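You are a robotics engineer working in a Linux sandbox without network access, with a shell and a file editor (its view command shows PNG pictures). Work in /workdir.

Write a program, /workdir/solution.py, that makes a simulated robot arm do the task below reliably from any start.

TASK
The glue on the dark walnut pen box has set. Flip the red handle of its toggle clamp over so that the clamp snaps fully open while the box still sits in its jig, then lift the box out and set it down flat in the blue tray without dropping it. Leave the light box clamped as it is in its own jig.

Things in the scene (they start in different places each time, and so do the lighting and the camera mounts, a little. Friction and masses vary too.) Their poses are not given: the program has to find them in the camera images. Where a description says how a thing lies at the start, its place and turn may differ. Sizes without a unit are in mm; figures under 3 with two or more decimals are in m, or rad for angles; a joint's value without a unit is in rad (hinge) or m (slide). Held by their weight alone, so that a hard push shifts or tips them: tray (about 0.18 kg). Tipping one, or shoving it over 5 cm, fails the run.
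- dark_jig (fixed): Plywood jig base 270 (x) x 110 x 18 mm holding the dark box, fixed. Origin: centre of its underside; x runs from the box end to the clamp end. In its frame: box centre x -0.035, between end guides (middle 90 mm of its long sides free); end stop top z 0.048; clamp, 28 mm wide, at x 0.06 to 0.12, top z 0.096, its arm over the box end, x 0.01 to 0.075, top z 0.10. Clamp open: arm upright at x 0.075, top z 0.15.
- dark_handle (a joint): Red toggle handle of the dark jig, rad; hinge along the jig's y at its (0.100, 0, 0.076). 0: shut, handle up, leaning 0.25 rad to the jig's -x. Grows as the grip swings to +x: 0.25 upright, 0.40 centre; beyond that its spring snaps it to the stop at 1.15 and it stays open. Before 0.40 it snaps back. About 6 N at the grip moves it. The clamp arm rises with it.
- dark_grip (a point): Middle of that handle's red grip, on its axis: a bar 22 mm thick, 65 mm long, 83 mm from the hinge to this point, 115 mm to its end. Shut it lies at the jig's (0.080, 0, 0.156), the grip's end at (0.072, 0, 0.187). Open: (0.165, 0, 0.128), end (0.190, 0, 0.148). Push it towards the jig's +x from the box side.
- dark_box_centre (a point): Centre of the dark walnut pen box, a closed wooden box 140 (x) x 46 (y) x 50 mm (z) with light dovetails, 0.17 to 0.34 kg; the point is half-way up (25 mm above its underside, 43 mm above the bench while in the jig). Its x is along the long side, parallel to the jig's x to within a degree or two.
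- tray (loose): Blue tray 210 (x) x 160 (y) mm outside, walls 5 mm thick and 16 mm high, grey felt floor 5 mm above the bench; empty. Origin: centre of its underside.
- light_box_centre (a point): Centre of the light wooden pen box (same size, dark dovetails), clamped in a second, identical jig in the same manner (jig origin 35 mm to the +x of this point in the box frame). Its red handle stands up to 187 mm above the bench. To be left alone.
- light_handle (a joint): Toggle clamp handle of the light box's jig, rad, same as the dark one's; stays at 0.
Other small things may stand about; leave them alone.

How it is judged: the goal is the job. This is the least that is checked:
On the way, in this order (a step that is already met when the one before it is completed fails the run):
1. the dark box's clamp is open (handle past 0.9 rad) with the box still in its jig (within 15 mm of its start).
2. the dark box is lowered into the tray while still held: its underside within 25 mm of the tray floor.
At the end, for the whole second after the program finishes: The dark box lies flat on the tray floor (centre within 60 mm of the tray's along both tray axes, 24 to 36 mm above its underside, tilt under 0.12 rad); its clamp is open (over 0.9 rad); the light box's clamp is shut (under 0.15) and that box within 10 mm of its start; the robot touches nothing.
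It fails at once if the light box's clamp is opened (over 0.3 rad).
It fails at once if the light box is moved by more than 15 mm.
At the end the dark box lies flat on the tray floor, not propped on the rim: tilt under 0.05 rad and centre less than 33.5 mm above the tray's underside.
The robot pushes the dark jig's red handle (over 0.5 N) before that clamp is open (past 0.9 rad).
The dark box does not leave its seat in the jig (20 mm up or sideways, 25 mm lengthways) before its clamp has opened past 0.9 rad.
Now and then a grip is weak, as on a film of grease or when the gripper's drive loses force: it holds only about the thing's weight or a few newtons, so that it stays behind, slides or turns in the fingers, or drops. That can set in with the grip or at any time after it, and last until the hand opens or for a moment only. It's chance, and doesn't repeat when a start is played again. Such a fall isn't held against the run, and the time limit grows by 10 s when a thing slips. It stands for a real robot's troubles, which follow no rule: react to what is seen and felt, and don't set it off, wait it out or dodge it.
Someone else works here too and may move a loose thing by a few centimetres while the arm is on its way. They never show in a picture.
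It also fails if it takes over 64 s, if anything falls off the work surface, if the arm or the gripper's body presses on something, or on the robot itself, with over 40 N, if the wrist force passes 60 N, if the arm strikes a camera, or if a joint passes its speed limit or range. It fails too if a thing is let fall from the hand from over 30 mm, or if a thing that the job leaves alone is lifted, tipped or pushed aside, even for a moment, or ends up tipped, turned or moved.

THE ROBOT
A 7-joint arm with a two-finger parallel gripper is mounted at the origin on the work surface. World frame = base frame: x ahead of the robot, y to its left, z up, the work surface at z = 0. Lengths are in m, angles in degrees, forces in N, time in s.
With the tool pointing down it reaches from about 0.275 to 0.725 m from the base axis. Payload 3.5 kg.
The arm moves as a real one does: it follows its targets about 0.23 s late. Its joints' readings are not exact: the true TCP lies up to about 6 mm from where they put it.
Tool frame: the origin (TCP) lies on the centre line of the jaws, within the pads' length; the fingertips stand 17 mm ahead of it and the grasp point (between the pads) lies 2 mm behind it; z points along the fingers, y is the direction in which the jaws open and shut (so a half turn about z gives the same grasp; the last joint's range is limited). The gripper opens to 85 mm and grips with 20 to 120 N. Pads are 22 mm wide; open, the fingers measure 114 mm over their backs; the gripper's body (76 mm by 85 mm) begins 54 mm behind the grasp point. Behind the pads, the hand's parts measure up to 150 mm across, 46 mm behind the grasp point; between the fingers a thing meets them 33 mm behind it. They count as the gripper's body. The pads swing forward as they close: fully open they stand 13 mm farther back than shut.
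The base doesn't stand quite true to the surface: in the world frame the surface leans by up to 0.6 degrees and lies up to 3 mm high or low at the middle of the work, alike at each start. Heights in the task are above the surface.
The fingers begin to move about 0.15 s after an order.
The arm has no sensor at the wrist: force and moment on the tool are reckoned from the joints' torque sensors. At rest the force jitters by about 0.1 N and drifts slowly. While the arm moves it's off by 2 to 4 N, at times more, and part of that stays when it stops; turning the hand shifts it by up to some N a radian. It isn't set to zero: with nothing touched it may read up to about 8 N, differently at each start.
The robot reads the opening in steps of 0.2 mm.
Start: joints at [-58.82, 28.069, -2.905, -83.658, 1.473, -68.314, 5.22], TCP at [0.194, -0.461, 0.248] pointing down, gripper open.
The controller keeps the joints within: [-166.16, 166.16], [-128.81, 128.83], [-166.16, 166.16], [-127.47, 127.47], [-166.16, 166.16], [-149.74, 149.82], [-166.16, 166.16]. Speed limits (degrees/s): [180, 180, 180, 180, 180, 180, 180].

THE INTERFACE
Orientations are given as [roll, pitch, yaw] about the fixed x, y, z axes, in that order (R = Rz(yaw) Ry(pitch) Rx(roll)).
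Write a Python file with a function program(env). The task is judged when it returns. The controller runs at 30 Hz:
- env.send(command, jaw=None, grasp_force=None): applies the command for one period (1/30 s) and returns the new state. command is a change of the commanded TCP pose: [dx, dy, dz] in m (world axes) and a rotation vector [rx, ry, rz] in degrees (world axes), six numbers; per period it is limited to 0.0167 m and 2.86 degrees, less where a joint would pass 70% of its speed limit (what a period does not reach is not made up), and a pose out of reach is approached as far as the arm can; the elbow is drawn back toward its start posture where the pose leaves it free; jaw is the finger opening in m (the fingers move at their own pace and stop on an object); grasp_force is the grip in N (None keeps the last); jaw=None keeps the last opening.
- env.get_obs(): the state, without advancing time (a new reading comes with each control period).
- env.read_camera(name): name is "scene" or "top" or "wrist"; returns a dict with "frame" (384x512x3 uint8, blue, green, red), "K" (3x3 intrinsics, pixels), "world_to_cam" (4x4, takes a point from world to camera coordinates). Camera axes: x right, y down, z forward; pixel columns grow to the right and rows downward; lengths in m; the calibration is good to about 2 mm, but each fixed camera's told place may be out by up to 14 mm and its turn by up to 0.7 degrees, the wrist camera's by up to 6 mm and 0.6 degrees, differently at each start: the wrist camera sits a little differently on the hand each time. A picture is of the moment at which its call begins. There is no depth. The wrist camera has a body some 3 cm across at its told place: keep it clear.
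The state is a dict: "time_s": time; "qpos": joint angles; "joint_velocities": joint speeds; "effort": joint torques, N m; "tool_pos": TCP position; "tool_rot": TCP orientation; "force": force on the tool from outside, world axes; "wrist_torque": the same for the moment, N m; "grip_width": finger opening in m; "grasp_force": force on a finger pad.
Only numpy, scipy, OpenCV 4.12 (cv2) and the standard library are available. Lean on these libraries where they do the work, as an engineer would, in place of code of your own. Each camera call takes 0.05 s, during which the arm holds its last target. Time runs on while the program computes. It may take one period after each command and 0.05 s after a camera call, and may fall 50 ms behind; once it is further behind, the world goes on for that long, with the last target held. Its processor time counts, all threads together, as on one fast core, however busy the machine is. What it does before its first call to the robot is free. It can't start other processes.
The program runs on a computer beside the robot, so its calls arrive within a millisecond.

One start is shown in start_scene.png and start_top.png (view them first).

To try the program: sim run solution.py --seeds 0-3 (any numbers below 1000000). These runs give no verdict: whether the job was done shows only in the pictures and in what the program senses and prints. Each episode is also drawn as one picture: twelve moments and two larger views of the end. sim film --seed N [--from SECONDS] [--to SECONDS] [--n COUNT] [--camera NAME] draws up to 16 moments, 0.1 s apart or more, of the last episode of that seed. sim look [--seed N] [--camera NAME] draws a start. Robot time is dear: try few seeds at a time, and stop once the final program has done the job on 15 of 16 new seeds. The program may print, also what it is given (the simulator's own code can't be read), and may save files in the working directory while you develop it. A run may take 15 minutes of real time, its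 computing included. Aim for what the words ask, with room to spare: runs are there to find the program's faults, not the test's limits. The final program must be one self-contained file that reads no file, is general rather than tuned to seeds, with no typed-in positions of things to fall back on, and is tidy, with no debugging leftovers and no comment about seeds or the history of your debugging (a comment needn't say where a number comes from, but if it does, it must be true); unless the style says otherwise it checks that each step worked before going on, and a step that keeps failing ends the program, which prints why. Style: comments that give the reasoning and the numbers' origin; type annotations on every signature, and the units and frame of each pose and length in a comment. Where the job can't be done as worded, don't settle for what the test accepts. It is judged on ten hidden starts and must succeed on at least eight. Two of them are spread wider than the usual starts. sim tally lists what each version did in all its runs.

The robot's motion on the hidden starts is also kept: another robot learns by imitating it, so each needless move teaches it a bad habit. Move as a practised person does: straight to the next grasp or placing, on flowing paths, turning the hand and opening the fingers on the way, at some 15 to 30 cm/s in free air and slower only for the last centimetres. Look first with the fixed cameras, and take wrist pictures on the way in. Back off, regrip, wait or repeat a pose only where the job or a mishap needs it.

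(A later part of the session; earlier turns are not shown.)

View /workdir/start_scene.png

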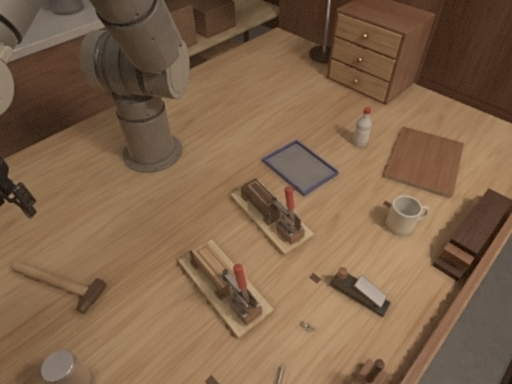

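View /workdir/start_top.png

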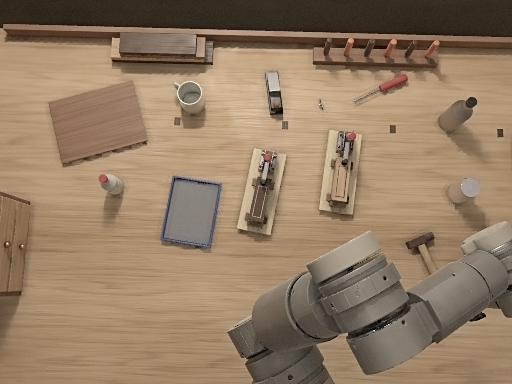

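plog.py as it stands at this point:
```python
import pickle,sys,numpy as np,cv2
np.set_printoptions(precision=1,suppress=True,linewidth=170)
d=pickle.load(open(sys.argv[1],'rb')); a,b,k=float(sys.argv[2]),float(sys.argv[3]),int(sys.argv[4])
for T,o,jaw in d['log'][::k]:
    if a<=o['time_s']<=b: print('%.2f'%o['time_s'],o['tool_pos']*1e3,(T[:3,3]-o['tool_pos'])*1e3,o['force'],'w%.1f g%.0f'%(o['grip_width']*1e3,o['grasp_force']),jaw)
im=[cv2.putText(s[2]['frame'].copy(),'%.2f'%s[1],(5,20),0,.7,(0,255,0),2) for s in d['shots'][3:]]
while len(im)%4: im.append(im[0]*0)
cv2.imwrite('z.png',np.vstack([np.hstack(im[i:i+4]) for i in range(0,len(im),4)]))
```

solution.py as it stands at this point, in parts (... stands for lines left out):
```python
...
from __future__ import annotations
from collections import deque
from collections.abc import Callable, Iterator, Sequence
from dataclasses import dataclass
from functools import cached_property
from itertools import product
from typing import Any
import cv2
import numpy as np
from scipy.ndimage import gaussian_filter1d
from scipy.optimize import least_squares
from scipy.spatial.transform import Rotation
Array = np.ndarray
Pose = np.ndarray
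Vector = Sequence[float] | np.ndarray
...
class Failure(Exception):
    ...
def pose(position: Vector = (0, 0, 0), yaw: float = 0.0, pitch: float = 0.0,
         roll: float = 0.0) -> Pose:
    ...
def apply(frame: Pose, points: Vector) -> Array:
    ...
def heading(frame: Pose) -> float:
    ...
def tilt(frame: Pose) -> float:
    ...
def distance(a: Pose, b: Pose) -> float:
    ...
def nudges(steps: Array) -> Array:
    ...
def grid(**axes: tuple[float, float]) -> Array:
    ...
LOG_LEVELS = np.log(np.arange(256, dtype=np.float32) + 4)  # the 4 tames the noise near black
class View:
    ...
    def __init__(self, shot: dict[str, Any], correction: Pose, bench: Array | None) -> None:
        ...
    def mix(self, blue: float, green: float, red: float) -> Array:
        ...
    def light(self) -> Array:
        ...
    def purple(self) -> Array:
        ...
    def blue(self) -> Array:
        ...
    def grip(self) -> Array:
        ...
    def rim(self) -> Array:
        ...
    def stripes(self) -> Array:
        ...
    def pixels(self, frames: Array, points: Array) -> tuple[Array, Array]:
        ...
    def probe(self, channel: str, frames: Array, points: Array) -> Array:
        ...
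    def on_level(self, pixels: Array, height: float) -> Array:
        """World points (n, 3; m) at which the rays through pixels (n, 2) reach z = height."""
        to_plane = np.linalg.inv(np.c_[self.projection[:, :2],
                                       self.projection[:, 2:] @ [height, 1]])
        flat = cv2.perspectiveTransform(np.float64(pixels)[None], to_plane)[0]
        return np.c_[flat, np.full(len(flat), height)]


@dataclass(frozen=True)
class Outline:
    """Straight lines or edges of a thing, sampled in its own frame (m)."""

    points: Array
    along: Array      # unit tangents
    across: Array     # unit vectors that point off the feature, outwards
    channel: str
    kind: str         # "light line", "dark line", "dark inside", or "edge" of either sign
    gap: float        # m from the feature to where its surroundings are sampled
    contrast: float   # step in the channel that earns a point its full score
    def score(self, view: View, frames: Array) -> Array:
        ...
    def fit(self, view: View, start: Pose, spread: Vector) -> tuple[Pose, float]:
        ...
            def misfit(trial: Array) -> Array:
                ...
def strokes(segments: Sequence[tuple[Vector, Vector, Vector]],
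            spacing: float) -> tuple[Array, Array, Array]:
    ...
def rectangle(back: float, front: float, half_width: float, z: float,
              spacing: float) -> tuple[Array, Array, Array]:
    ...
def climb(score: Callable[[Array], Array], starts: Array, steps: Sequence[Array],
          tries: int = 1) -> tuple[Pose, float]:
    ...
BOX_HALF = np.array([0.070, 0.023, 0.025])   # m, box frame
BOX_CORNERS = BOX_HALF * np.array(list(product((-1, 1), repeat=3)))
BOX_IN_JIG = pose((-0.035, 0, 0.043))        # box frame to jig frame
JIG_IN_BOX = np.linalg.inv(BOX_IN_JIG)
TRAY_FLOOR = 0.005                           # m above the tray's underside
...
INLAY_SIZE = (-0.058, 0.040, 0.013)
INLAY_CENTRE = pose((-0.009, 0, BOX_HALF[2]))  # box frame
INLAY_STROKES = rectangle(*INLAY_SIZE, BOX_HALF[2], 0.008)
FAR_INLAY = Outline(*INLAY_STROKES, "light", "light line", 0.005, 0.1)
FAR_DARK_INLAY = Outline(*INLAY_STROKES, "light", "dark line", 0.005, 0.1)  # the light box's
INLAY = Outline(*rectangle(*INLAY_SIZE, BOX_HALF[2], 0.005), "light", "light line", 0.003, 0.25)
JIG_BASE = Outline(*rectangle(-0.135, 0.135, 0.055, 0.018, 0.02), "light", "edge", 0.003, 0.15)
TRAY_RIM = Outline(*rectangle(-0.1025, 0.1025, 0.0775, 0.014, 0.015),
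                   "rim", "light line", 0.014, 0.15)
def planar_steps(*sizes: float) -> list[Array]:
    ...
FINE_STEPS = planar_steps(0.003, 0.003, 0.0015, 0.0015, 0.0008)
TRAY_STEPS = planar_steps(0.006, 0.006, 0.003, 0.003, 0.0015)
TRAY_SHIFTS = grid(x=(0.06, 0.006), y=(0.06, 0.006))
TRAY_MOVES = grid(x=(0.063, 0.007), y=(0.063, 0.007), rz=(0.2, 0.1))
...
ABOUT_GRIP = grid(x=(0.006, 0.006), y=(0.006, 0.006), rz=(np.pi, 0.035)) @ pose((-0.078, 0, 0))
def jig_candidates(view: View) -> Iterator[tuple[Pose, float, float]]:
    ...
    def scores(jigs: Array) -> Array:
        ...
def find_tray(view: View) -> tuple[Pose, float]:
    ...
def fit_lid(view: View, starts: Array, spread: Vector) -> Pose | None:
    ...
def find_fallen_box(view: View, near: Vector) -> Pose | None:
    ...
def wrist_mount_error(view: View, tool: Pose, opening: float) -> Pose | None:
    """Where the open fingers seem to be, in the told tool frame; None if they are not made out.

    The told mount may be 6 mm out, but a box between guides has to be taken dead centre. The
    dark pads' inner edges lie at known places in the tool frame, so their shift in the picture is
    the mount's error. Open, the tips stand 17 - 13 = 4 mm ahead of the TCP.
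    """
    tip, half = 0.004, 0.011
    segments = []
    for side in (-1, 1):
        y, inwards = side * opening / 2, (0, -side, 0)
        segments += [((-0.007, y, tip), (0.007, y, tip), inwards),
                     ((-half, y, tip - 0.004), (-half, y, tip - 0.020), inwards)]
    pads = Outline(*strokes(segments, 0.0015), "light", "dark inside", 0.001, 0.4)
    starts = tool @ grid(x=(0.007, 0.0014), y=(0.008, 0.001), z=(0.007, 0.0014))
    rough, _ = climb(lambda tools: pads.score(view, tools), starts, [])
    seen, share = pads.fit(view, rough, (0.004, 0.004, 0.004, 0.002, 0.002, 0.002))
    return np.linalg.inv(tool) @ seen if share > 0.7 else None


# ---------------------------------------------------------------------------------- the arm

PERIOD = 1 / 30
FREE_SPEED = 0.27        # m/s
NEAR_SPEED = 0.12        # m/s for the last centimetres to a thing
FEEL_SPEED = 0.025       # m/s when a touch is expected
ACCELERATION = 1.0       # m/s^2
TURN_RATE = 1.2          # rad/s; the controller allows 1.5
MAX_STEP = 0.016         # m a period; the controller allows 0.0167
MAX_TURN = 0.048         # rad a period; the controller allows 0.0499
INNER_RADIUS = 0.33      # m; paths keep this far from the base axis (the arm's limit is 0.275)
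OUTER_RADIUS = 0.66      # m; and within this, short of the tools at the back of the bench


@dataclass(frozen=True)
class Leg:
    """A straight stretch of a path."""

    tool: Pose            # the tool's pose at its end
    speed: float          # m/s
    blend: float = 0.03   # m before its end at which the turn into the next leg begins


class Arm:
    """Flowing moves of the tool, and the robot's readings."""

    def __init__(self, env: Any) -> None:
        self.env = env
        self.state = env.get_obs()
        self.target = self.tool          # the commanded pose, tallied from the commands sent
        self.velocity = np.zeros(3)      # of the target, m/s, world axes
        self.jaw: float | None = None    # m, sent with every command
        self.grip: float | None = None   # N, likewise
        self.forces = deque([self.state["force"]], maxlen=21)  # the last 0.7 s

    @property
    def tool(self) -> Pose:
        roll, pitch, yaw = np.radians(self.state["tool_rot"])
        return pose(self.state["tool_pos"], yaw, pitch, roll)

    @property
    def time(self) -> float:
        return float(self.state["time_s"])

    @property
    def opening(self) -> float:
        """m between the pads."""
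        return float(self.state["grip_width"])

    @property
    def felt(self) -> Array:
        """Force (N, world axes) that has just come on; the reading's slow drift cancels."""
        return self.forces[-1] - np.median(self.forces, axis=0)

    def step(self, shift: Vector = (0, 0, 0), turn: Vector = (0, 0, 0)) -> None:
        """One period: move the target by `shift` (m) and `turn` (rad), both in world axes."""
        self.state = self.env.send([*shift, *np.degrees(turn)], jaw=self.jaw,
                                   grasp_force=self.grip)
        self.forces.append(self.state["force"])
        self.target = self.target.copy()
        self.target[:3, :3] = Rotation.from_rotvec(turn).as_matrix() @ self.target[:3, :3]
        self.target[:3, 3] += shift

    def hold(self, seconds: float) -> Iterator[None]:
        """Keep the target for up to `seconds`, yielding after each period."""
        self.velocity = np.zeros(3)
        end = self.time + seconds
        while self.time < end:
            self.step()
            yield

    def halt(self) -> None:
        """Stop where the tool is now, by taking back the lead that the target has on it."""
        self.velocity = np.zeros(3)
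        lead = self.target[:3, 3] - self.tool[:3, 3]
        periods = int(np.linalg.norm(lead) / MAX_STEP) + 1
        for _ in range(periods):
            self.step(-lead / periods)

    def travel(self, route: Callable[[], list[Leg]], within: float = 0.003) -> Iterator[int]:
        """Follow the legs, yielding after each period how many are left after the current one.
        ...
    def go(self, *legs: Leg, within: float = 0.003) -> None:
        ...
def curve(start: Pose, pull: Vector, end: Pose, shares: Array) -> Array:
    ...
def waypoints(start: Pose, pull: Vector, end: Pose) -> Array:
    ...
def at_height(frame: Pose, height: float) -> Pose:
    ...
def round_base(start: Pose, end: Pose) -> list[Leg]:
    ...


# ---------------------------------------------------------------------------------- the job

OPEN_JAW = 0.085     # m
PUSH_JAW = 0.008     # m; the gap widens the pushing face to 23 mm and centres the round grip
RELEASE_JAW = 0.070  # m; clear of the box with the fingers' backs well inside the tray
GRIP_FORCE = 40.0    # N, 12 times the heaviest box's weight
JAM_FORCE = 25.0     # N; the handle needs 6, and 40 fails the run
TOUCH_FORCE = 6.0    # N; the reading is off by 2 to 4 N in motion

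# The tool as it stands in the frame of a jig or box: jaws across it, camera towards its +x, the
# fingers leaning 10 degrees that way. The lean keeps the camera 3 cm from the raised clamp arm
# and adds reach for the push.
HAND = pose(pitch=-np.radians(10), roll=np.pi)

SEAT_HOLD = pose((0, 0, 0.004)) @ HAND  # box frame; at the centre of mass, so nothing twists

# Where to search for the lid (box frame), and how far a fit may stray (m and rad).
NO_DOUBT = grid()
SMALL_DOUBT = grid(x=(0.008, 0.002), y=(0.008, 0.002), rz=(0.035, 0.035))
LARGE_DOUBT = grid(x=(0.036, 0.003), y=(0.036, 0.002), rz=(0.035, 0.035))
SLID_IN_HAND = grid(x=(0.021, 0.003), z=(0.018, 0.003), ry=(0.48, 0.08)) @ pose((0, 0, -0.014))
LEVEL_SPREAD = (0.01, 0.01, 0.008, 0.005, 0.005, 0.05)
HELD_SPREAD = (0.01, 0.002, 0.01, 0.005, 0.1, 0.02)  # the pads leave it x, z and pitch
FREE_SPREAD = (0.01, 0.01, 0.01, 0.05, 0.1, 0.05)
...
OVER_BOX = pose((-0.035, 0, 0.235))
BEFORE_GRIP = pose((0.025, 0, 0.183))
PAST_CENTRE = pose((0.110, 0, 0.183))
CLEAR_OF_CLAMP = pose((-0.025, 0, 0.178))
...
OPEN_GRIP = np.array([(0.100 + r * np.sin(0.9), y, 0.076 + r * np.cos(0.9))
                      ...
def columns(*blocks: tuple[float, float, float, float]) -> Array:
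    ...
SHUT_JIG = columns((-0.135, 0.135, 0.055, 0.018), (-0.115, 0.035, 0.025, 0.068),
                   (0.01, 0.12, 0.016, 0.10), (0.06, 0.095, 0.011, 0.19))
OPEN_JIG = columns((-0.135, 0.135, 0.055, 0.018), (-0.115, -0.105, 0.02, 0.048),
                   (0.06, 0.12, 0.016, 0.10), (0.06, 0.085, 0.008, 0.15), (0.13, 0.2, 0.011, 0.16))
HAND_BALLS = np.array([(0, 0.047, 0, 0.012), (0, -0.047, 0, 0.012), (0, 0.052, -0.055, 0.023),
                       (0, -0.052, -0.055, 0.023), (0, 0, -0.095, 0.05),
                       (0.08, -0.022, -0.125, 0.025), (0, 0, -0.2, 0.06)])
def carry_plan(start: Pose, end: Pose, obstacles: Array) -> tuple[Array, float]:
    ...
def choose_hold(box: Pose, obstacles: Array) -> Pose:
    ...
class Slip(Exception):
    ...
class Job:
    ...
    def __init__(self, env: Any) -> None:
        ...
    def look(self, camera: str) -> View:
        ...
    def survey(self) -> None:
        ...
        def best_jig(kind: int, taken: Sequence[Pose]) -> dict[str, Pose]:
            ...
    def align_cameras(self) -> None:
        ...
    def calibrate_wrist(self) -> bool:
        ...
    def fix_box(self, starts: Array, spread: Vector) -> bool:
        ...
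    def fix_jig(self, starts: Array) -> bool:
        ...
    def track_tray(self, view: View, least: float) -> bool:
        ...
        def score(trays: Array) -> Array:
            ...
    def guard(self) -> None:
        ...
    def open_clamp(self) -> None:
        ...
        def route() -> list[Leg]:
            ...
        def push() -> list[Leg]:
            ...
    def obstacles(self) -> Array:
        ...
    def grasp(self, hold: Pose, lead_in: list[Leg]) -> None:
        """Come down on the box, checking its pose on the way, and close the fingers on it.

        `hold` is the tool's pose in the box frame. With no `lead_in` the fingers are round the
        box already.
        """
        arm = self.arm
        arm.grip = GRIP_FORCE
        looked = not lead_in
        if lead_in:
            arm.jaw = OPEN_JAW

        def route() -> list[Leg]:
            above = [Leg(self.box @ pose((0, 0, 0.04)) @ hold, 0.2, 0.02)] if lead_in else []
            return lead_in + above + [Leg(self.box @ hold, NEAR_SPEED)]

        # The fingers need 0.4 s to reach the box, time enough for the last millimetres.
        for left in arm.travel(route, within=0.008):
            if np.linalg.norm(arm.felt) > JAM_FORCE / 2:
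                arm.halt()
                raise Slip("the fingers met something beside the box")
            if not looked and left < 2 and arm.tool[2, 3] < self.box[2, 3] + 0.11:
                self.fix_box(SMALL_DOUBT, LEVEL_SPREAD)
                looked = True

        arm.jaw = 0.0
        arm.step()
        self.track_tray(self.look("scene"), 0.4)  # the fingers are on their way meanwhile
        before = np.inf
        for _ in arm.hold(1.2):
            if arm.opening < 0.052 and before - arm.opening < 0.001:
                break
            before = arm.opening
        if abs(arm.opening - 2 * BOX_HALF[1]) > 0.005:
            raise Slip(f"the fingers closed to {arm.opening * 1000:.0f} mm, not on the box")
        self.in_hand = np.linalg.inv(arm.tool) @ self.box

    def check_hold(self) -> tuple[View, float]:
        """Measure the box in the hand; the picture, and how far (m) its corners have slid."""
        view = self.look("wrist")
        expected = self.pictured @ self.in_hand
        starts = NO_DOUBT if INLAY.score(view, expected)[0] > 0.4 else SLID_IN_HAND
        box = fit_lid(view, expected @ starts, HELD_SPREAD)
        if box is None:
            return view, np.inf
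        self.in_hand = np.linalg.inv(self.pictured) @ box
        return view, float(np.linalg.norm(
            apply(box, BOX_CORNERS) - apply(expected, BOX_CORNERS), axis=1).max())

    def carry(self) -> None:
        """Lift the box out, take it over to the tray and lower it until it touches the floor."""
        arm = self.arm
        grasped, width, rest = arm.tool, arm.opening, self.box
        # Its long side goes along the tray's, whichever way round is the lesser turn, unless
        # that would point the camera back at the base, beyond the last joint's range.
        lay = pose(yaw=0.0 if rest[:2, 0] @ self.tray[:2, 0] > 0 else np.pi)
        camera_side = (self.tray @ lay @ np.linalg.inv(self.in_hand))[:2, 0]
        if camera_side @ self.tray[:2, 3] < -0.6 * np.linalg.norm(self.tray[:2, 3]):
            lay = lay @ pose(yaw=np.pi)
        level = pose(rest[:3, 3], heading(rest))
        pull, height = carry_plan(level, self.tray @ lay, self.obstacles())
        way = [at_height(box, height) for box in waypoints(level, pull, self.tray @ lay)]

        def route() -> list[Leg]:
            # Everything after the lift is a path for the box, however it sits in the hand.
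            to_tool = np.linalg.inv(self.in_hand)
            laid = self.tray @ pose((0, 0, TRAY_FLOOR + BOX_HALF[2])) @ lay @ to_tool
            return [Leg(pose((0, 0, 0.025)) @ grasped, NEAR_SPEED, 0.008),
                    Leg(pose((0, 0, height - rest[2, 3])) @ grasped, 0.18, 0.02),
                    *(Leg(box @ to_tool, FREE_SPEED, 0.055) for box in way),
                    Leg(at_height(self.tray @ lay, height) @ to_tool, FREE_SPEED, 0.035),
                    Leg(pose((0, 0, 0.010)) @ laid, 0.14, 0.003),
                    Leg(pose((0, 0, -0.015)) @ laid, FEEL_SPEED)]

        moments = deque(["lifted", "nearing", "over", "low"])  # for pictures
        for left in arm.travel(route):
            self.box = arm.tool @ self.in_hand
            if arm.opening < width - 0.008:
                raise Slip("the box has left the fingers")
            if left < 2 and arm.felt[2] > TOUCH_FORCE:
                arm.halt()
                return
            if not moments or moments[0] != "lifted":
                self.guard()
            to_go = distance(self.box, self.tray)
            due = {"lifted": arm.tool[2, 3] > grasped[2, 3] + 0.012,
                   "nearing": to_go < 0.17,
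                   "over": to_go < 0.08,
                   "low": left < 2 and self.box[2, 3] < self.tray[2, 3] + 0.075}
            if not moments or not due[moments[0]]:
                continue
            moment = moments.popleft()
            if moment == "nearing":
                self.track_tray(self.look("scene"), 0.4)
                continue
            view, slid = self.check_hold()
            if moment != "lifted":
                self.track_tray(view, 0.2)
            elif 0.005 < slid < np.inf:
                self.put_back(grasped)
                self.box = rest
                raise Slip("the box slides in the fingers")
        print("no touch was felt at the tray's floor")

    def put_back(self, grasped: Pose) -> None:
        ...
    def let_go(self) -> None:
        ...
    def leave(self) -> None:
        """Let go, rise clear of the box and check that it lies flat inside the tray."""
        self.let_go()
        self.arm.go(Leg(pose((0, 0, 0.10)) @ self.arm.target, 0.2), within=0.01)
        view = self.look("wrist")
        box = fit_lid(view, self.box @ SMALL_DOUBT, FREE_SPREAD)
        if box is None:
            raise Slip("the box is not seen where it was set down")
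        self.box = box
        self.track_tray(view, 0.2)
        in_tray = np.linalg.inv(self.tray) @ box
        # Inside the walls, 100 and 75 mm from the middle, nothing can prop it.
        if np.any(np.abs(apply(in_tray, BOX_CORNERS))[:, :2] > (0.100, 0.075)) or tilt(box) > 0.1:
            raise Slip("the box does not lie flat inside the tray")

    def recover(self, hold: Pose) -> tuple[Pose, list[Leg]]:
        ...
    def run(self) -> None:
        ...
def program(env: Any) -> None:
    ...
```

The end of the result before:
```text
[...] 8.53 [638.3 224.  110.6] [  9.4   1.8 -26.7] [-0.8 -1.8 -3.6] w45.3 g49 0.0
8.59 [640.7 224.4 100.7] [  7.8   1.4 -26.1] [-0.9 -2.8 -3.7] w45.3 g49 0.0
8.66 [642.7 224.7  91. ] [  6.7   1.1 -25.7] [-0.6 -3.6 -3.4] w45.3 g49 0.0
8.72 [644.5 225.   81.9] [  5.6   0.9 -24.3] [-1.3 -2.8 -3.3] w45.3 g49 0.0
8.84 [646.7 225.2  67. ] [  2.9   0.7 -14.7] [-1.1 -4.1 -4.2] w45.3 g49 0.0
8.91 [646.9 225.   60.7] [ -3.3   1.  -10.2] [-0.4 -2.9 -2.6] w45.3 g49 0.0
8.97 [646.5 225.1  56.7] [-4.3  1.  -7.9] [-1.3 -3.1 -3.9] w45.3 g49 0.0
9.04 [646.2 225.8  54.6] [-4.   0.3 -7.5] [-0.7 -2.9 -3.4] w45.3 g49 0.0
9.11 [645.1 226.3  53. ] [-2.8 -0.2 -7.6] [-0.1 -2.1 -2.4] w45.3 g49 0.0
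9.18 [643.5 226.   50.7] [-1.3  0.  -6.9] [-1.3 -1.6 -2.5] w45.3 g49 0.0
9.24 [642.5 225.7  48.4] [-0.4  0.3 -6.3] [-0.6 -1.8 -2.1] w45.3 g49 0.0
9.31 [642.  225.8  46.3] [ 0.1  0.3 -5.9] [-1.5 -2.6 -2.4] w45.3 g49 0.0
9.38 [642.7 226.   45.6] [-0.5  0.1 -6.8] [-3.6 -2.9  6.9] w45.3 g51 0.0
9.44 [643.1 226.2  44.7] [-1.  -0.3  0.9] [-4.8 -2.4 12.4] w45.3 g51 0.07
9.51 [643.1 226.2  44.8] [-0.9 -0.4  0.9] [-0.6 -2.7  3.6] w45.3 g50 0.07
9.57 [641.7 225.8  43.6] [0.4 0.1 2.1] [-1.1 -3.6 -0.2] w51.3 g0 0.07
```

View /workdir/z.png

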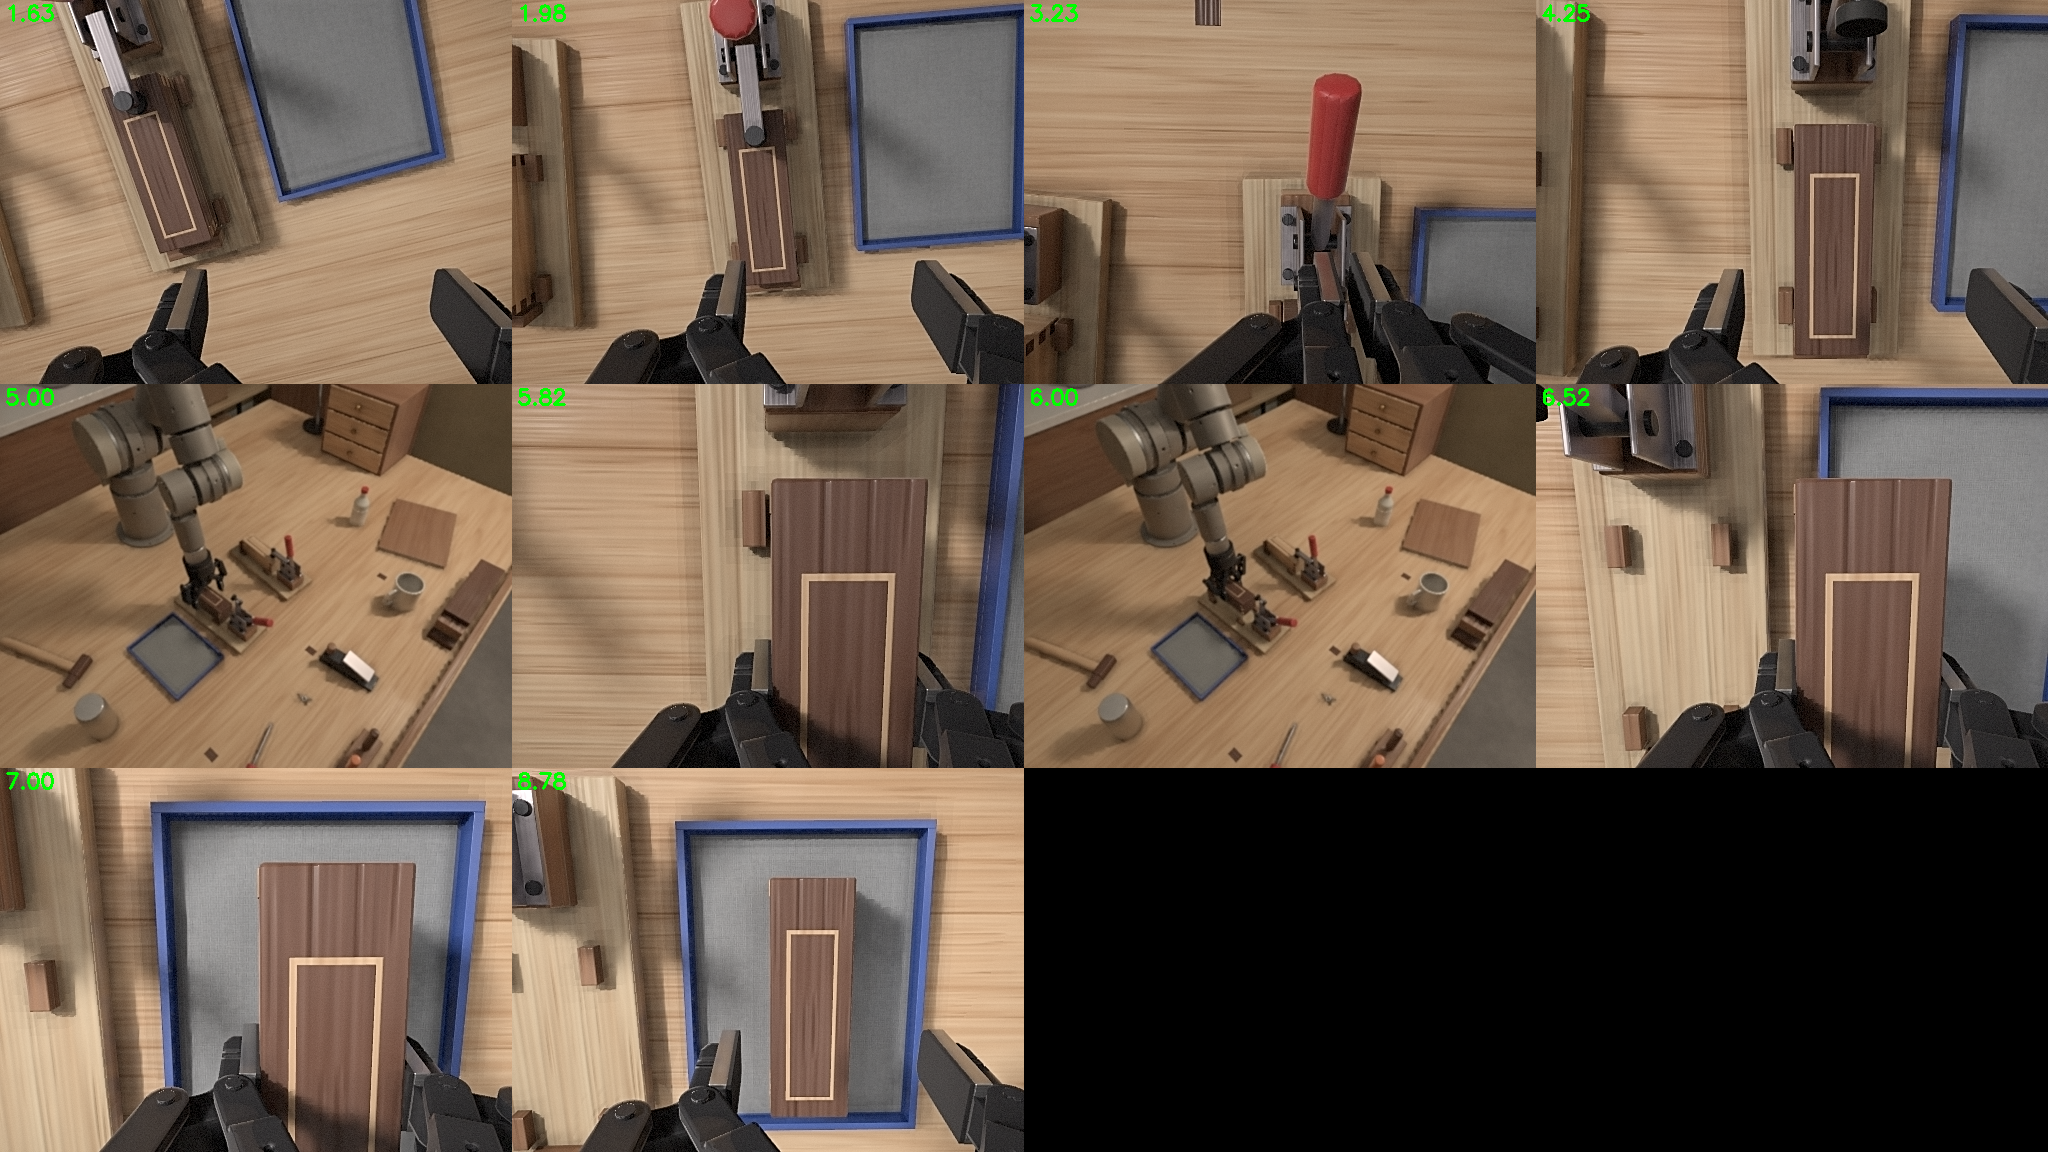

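```bash
cd /workdir; python3 - <<'E'
s=open('solution.py').read()
def rep(a,b,n=1):
    global s
    assert a in s,a
    s=s.replace(a,b) if n==0 else s.replace(a,b,n)
def cut(a,b,new):
    global s
    i=s.index(a); j=s.index(b,i) if b else len(s); s=s[:i]+new+s[j:]
rep("FEEL_SPEED = 0.025 ","FEEL_SPEED = 0.02  ")
rep('''    def halt(self) -> None:
        """Stop where the tool is now, by taking back the lead that the target has on it."""
        self.velocity = np.zeros(3)
        lead = self.target[:3, 3] - self.tool[:3, 3]
''','''    def halt(self) -> None:
        """Stop at a touch: take back the target's lead on the tool, and a third more to ease it."""
        self.velocity = np.zeros(3)
        lead = (self.target[:3, 3] - self.tool[:3, 3]) * 4 / 3
''')
rep('''    @property
    def felt(self)''','''    @property
    def firm(self) -> bool:
        """Whether the pads press with at least half the force that was ordered."""
        return bool(self.state["grasp_force"] > self.grip / 2)

    @property
    def felt(self)''')
rep('''        self.grip: float | None = None   # N, likewise''','''        self.grip = GRIP_FORCE           # N, likewise''')
rep("        arm.grip = GRIP_FORCE\n","")
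rep("GRIP_FORCE = 40.0    # N, 12 times the heaviest box's weight\n","")
rep("OUTER_RADIUS = 0.66 ","GRIP_FORCE = 40.0        # N, 12 times the heaviest box's weight\nOUTER_RADIUS = 0.66 ")
rep('''        self.grip = GRIP_FORCE           # N, likewise
''','')
rep("self.grip / 2","GRIP_FORCE / 2")
rep("grasp_force=self.grip)","grasp_force=GRIP_FORCE)")
s=s.replace("GRIP_FORCE = 40.0        # N, 12 times the heaviest box's weight\n","").replace("\n\n\n@dataclass(frozen=True)\nclass Leg","\nGRIP_FORCE = 40.0        # N, 12 times the heaviest box's weight\n\n\n@dataclass(frozen=True)\nclass Leg")
rep("if arm.opening < 0.052 and before - arm.opening < 0.001:","if arm.opening < 0.052 and before - arm.opening < 0.001 and arm.firm:")
rep("for _ in arm.hold(1.2):","for _ in arm.hold(0.9):")
rep('''not on the box")
''','''not on the box")
        if not arm.firm:
            raise Slip("the grip is weak")
''')
cut('''        moments = deque(["lifted"''','''        print("no touch''','''        # One picture as the box leaves its seat, while it can still be put back; then three on
        # the way in to the tray, and one more whenever the grip is felt to falter.
        lifted, faltered, moments = False, False, deque(["nearing", "over", "low"])
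        for left in arm.travel(route):
            self.box = arm.tool @ self.in_hand
            if arm.opening < width - 0.008:
                raise Slip("the box has left the fingers")
            if not lifted:
                lifted = arm.tool[2, 3] > grasped[2, 3] + 0.012
                if lifted and (self.check_hold()[1] > 0.006 or not arm.firm):
                    self.put_back(grasped)
                    self.box = rest
                    raise Slip("the box slides in the fingers")
                continue
            if left < 2 and arm.felt[2] > TOUCH_FORCE:
                arm.halt()
                return
            self.guard()
            to_go = distance(self.box, self.tray)
            due = {"nearing": to_go < 0.17, "over": to_go < 0.06,
                   "low": left < 2 and self.box[2, 3] < self.tray[2, 3] + 0.075}
            if moments and due[moments[0]]:
                if moments.popleft() == "nearing":
                    self.track_tray(self.look("scene"), 0.4)
                else:
                    self.track_tray(self.check_hold()[0], 0.2)
            elif faltered and arm.firm:
                self.check_hold()
            faltered = not arm.firm
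''')
rep('''        """Measure the box in the hand; the picture, and how far (m) its corners have slid."""''','''        """Measure the box in the hand; the picture, and how far (m) its corners have slid.

        If the lid is not made out, nothing is learnt and the slide is given as 0.
        """''')
rep("return view, np.inf","return view, 0.0")
rep('''        box = fit_lid(view, self.box @ SMALL_DOUBT, FREE_SPREAD)
        if box is None:
''','''        box = fit_lid(view, self.box @ SMALL_DOUBT, FREE_SPREAD)
        if box is None or INLAY.score(view, box)[0] < 0.8:
            box = find_fallen_box(view, self.box[:3, 3])
        if box is None:
''')
open('solution.py','w').write(s)
E
cat > fault.py <<'E'

def FAULT(s,c,jaw,gf):
    m=s.mem; t=s.o['time_s']
    if jaw==0.0 and 't0' not in m: m['t0']=t
    if 't0' in m and not m.get('over'):
        if jaw!=0.0: m['over']=True
        elif MODE=='stay':
            if 'patched' not in m:
                m['patched']=1
                Arm.firm=property(lambda a: True if not m.get('over') else a.state['grasp_force']>20)
            jaw=0.048 if s.o['tool_pos'][2]<0.09 else 0.0
        elif MODE=='drop' and DELAY<t-m['t0']<DELAY+.17: jaw=0.052
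    return c,jaw,gf
E
mk(){ cat solution.py rec.py fault.py > dev_f.py; echo "MODE='$1'; DELAY=$2" >> dev_f.py; }
mk stay 0; sim run dev_f.py --seeds 5; mk drop 1.9; sim run dev_f.py --seeds 6-7
```

```text
seed 5: ran (13.62 s)
  peaks (forces smoothed over 0.04 s; joint_speed as a share of its limit): {'wrist_N': 9.28, 'joint_speed': 0.22}
  printed:
      box t=3.08 True [12.5 19.3  2. ] -0.1
      box t=3.43 True [ 6.  -0.4 -0.5] 0.0
    the clamp did not snap open; pushing again
    the clamp did not snap open; pushing again
    the clamp did not snap open; pushing again
    stopped: the clamp does not stay open
    data/r_370_364.pkl yaw -10 jigz 1.5 tray [0.592 0.135]
      final [ 279.6 -206.7   43. ] yaw 176.3 tilt 0.0
seed 5 drawn, picture: /workdir/pics/film_20_5.png
1 run
seed 6: stopped at 7.01 s: the force at the wrist passed 60 N (7.01 s)
  peaks (forces smoothed over 0.04 s; joint_speed as a share of its limit): {'wrist_N': 62.61, 'joint_speed': 0.3}
  printed:
      box t=1.18 True [ 1.2 -1.7  2.8] -0.4
      box t=1.53 True [-0.2  0.3 -0.4] -0.2
      box t=3.80 True [-0.2 -0.3 -0. ] -0.1
      tray t=4.52 True [0. 0. 0.] -0.0 sc 0.85
      hold t=5.33 slid 2.4 [1.4 0.  4.4] tilt 0.8 gf 42
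      tray t=6.12 True [0. 1. 0.] 0.7 sc 0.83
      hold t=6.57 slid 0.5 [1.2 0.1 4.4] tilt 0.0 gf 0
      tray t=6.57 True [-0. -1.  0.] -0.7 sc 0.56
    the box has left the fingers; taking it again
    data/r_503_-304.pkl yaw -26 jigz 2.3 tray [ 0.57  -0.016]
      final [ 1.1  6.  83.5] yaw 179.0 tilt 0.1
seed 7: ran (9.78 s)
  peaks (forces smoothed over 0.04 s; joint_speed as a share of its limit): {'wrist_N': 34.44, 'joint_speed': 0.43}
  printed:
      box t=2.62 True [ 8.6 -2.2  2.7] 0.6
      box t=2.97 True [-0.3 -0.3 -0. ] -0.0
      box t=5.23 True [ 0.4 -0.2 -0.2] -0.0
      tray t=5.98 True [0. 0. 0.] -0.7 sc 0.98
      hold t=6.80 slid 2.4 [1.3 0.2 5.4] tilt 0.9 gf 42
    stopped: the hand ran into something hard
    data/r_476_193.pkl yaw -23 jigz 2.6 tray [ 0.546 -0.302]
      final [ 163.6 -222.   124.3] yaw 171.4 tilt 0.1
seed 6 drawn, picture: /workdir/pics/film_22_6.png
seed 7 drawn, picture: /workdir/pics/film_22_7.png
2 run
```

```bash
cd /workdir; python3 plog.py data/r_370_364.pkl 2.8 6.5 3; python3 - <<'E'
import cv2
z=cv2.imread('z.png'); cv2.imwrite('z2.png',z[:768])
E
python3 plog.py data/r_503_-304.pkl 6.2 8 1;  python3 plog.py data/r_476_193.pkl 7.7 9 1
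```

View /workdir/z2.png

View /workdir/pics/film_22_6.png

```text
2.88 [336.5 191.6 240.5] [-5.5 52.3 -3.8] [-2.  -6.8 -2.1] w85.3 g0 None
2.98 [333.8 218.4 240.1] [-7.  52.1 -3.8] [-0.6 -7.2 -1.5] w85.3 g0 None
3.08 [330.4 245.2 239.7] [-7.6 51.6 -3.8] [-2.4 -5.9 -2.7] w85.3 g0 None
3.23 [324.6 283.2 238.9] [-1.7 42.4 -2.9] [-1.5 -7.  -1.8] w85.3 g0 0.008
3.33 [323.1 303.5 239. ] [ 7.5 53.7 -5. ] [-3.8 -8.7 -1.8] w79.8 g0 0.008
3.43 [326.4 331.  238.8] [ 13.8  40.2 -11. ] [-3.  -7.  -1.8] w66.2 g0 0.008
3.58 [335.9 360.7 232. ] [ 18.6  15.1 -15.2] [-2.2 -7.6 -1. ] w44.0 g0 0.008
3.68 [343.1 370.1 225.7] [ 31.3  -2.  -25.1] [-3.8 -6.4  0.1] w28.2 g0 0.008
3.78 [356.9 371.6 214.6] [ 31.4  -9.3 -24.4] [-4.  -7.3 -0.8] w12.3 g0 0.008
3.88 [371.6 366.9 202.3] [ 28.8  -7.5 -14.5] [-3.8 -6.3 -0.2] w8.0 g0 0.008
3.98 [385.5 362.7 194.5] [26.7 -5.5 -7.2] [-3.1 -6.8 -0.8] w8.0 g0 0.008
4.08 [399.3 360.  191.2] [24.7 -4.9 -4.4] [-5.1 -5.5  3.1] w8.0 g3 0.008
4.18 [410.9 358.7 189.3] [24.9 -5.8 -3. ] [-11.5  -6.5   3.3] w8.0 g3 0.008
4.28 [423.4 356.6 188.5] [24.2 -5.9 -2.7] [-9.5 -6.7  3.1] w8.0 g3 0.008
4.38 [435.9 354.2 187.9] [23.5 -5.7 -2.6] [-5.5 -5.9  2.4] w8.0 g1 0.008
4.48 [448.  351.2 186.8] [22.7 -4.8 -2. ] [-2.7 -5.  -0.6] w8.0 g0 0.008
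4.58 [459.6 348.1 185.6] [17.8 -3.  -1.1] [-2.  -7.7 -0.5] w8.0 g0 0.008
4.68 [468.8 346.2 184.9] [ 9.4 -1.1 -0.4] [-1.6 -6.8 -1.3] w8.0 g0 0.008
4.78 [473.6 345.1 184.5] [ 4.6 -0.1 -0.1] [-1.5 -7.1 -1.7] w8.0 g0 0.008
4.98 [476.7 344.  184.9] [ 1.5  1.  -0.4] [-3.  -6.8 -1.7] w8.0 g0 0.008
5.23 [476.8 344.6 184.8] [ 1.4  0.4 -0.4] [-2.6 -6.4 -1.3] w8.0 g0 0.008
5.38 [476.8 344.6 184.8] [-3.5  1.2 -0.3] [-2.3 -6.2 -1.4] w8.0 g0 0.008
5.48 [475.2 344.7 184.7] [-24.2   5.   -0.3] [-0.1 -7.9 -1.7] w8.0 g0 0.008
5.58 [463.6 346.8 183.4] [-32.3   6.2   1. ] [ 0.4 -8.  -2.8] w8.0 g0 0.008
5.68 [445.4 350.5 183.8] [-31.4   5.5   0.7] [-0.4 -7.1 -1.6] w8.0 g0 0.008
5.78 [427.8 354.1 184.5] [-26.    3.9  -0. ] [-1.8 -7.1 -0.9] w8.0 g0 0.008
5.88 [412.7 356.9 184.8] [-17.6   2.3  -0.3] [-1.9 -5.9 -0.8] w8.0 g0 0.008
5.98 [401.9 358.7 184.9] [-7.5  0.6 -0.4] [-1.4 -5.6 -1.1] w8.0 g0 0.008
6.08 [396.8 359.2 184.9] [-2.4  0.2 -0.5] [-0.4 -6.2 -1.9] w8.0 g0 0.008
6.18 [395.  359.  184.9] [ 2.7 -0.2 -0.5] [-1.1 -6.6 -1.9] w8.0 g0 0.008
6.28 [395.1 358.  185.3] [13.7 -1.2 -0.8] [-2.3 -6.8 -2.2] w8.0 g0 0.008
6.38 [400.7 358.3 185.3] [20.  -3.5 -0.8] [-3.  -6.1 -1.4] w8.0 g0 0.008
6.48 [410.6 356.7 185. ] [21.9 -3.9 -0.6] [-1.6 -5.8 -1.4] w8.0 g0 0.008
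6.20 [ 518.6 -154.1  113.2] [12.2 35.6 -4.2] [-5.1  4.  -2.1] w45.6 g42 0.0
6.23 [ 520.8 -146.   112.5] [13.  36.  -3.8] [-6.1  6.1 -2.9] w45.6 g42 0.0
6.27 [ 523.1 -138.8  112.1] [14.9 40.6 -3.5] [-6.2  5.5 -2.5] w45.6 g42 0.0
6.30 [ 525.3 -132.7  111.9] [16.9 46.4 -3.5] [-6.2  5.  -3. ] w45.6 g42 0.0
6.33 [ 527.6 -126.7  111.9] [18.8 52.2 -3.6] [-6.3  3.2 -3.3] w45.6 g42 0.0
6.37 [ 530.2 -119.6  111.8] [20.2 56.2 -3.6] [-7.9  2.2 -3.7] w45.6 g42 0.0
6.40 [ 533.3 -111.1  111.7] [20.1 56.1 -3.6] [-9.1  1.3 -4. ] w45.6 g42 0.0
6.43 [ 536.8 -101.6  111.5] [19.3 54.5 -3.6] [-7.5  2.6 -2.1] w45.6 g42 0.052
6.47 [540.5 -91.7 111.3] [18.1 51.5 -4.1] [-6.8  2.9 -3.2] w45.6 g42 0.052
6.50 [544.1 -81.8 111.1] [16.7 47.8 -5.2] [-6.4  4.5 -3.6] w45.6 g42 0.052
6.53 [547.5 -72.5 110.9] [15.2 43.7 -6.9] [-8.1  3.9 -3.7] w45.6 g42 0.052
6.57 [550.6 -63.9 110.6] [13.6 39.3 -9.1] [-6.3  5.8 -0.3] w47.0 g0 0.052
6.65 [557.7 -45.6 109. ] [  7.7  24.4 -10.5] [-6.9  4.7  0. ] w52.0 g0 0.0
6.68 [559.5 -39.6 107.5] [  6.8  20.9 -12.6] [-5.7  4.6 -0.2] w52.0 g0 0.0
6.72 [560.6 -34.6 105.8] [  6.3  17.5 -16.8] [-5.   4.9 -0.2] w52.0 g0 0.0
6.75 [561.6 -30.8 104. ] [  5.5  13.9 -21.5] [-6.8  4.8  0.9] w52.0 g0 0.0
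6.78 [562.9 -27.9 101.8] [  4.3  11.2 -25.8] [-6.6  5.5  1.4] w50.6 g0 0.0
6.82 [564.1 -25.5  98.7] [  3.2   8.9 -28.8] [-6.4  5.3  0.9] w46.1 g0 0.0
6.85 [565.1 -23.4  94.6] [  2.3   6.9 -29.4] [-6.6  5.   0.9] w41.2 g0 0.0
6.88 [566.2 -21.8  90. ] [  1.4   5.4 -29.3] [-6.6  4.9  1. ] w36.2 g0 0.0
6.92 [567.1 -20.6  85. ] [  0.5   4.4 -28.4] [-6.5  5.3  1.2] w31.2 g0 0.085
6.95 [567.3 -19.8  79.8] [  0.4   3.7 -26.1] [-5.8  5.   1.2] w26.2 g0 0.085
6.98 [567.8 -18.7  75.7] [ -0.    2.6 -23.8] [-44.4  36.2 144.2] w21.4 g77 0.085
7.72 [404.9  85.8 134.2] [ -8.5 -50.3  -3.8] [-2.1 -0.7 -2.2] w45.6 g42 0.0
7.75 [403.3  77.1 133.9] [ -7.4 -50.5  -3.7] [-2.  -0.4 -4.1] w45.6 g42 0.0
7.78 [401.9  68.2 133.6] [ -6.6 -50.6  -3.6] [-0.  -0.4 -2.8] w45.6 g42 0.0
7.82 [400.7  59.1 133.4] [ -5.9 -50.5  -3.5] [-0.3  0.2 -3.2] w45.6 g42 0.0
7.85 [399.6  49.6 133.3] [ -4.3 -50.   -3.5] [-0.7 -1.1 -3.4] w45.6 g42 0.0
7.88 [398.7  40.3 133.1] [ -2.9 -49.6  -3.5] [-1.8 -1.9 -2.3] w45.6 g42 0.0
7.92 [397.9  31.2 132.9] [ -1.5 -49.6  -3.4] [-2.4 -1.1 -3.2] w45.6 g42 0.052
7.95 [397.4  22.4 132.7] [ -0.5 -49.7  -3.3] [-1.9 -0.9 -2.9] w45.6 g42 0.052
7.98 [397.2  13.5 132.5] [  0.3 -49.9  -3.2] [-0.1 -1.4 -2.5] w45.6 g42 0.052
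8.02 [397.1   4.7 132.4] [  1.9 -49.9  -3.1] [-0.5 -1.1 -3. ] w45.6 g42 0.052
8.05 [397.3  -4.2 132.3] [  3.5 -49.8  -3. ] [-0.7 -1.5 -0.8] w47.0 g0 0.052
8.08 [397.9 -13.1 132.3] [  4.6 -49.8  -3.1] [-1.4 -0.2 -0.2] w51.0 g0 0.0
8.12 [398.2 -22.  132.1] [  6.  -49.7  -3. ] [-3.1 -1.3  0.5] w52.0 g0 0.0
8.15 [398.1 -31.  131.6] [  7.8 -49.5  -2.5] [-2.8 -2.  -0.6] w52.0 g0 0.0
8.18 [399.  -39.8 131.4] [  8.6 -49.5  -2.3] [-2.  -1.7 -0.5] w52.0 g0 0.0
8.22 [400.2 -48.6 131.4] [ 10.2 -49.3  -2.4] [-1.1 -2.8 -1.1] w50.6 g0 0.0
8.25 [401.1 -57.1 131.7] [ 12.2 -49.3  -2.7] [-11.5   4.4  10.2] w46.1 g7 0.0
8.28 [402.2 -65.5 132.1] [ 14.1 -49.5  -3.1] [-16.3   6.9  28.1] w41.3 g16 0.0
8.32 [404.6 -74.2 132.9] [ 14.6 -49.2  -4. ] [-18.4   4.9  41.9] w36.4 g21 0.0
8.35 [407.6 -83.7 133.6] [  7.8 -26.9  -4. ] [-5.5 -2.7 18.5] w31.4 g9 0.0
8.38 [409.8 -92.5 133.1] [ 1.9 -5.1 -2.8] [-1.5 -4.   0.6] w26.2 g0 0.0
8.42 [411.6 -98.9 132.5] [-3.7 14.1 -1.5] [-1.3 -5.  -0.7] w21.2 g0 0.0
8.45 [ 412.5 -101.5  132.6] [-8.4 29.6 -0.9] [-0.5 -5.6 -0.2] w16.3 g0 0.0
8.48 [ 412.2 -100.2  132.8] [-11.9  41.2  -0.4] [-0.7 -6.2  0.3] w11.3 g0 0.0
```

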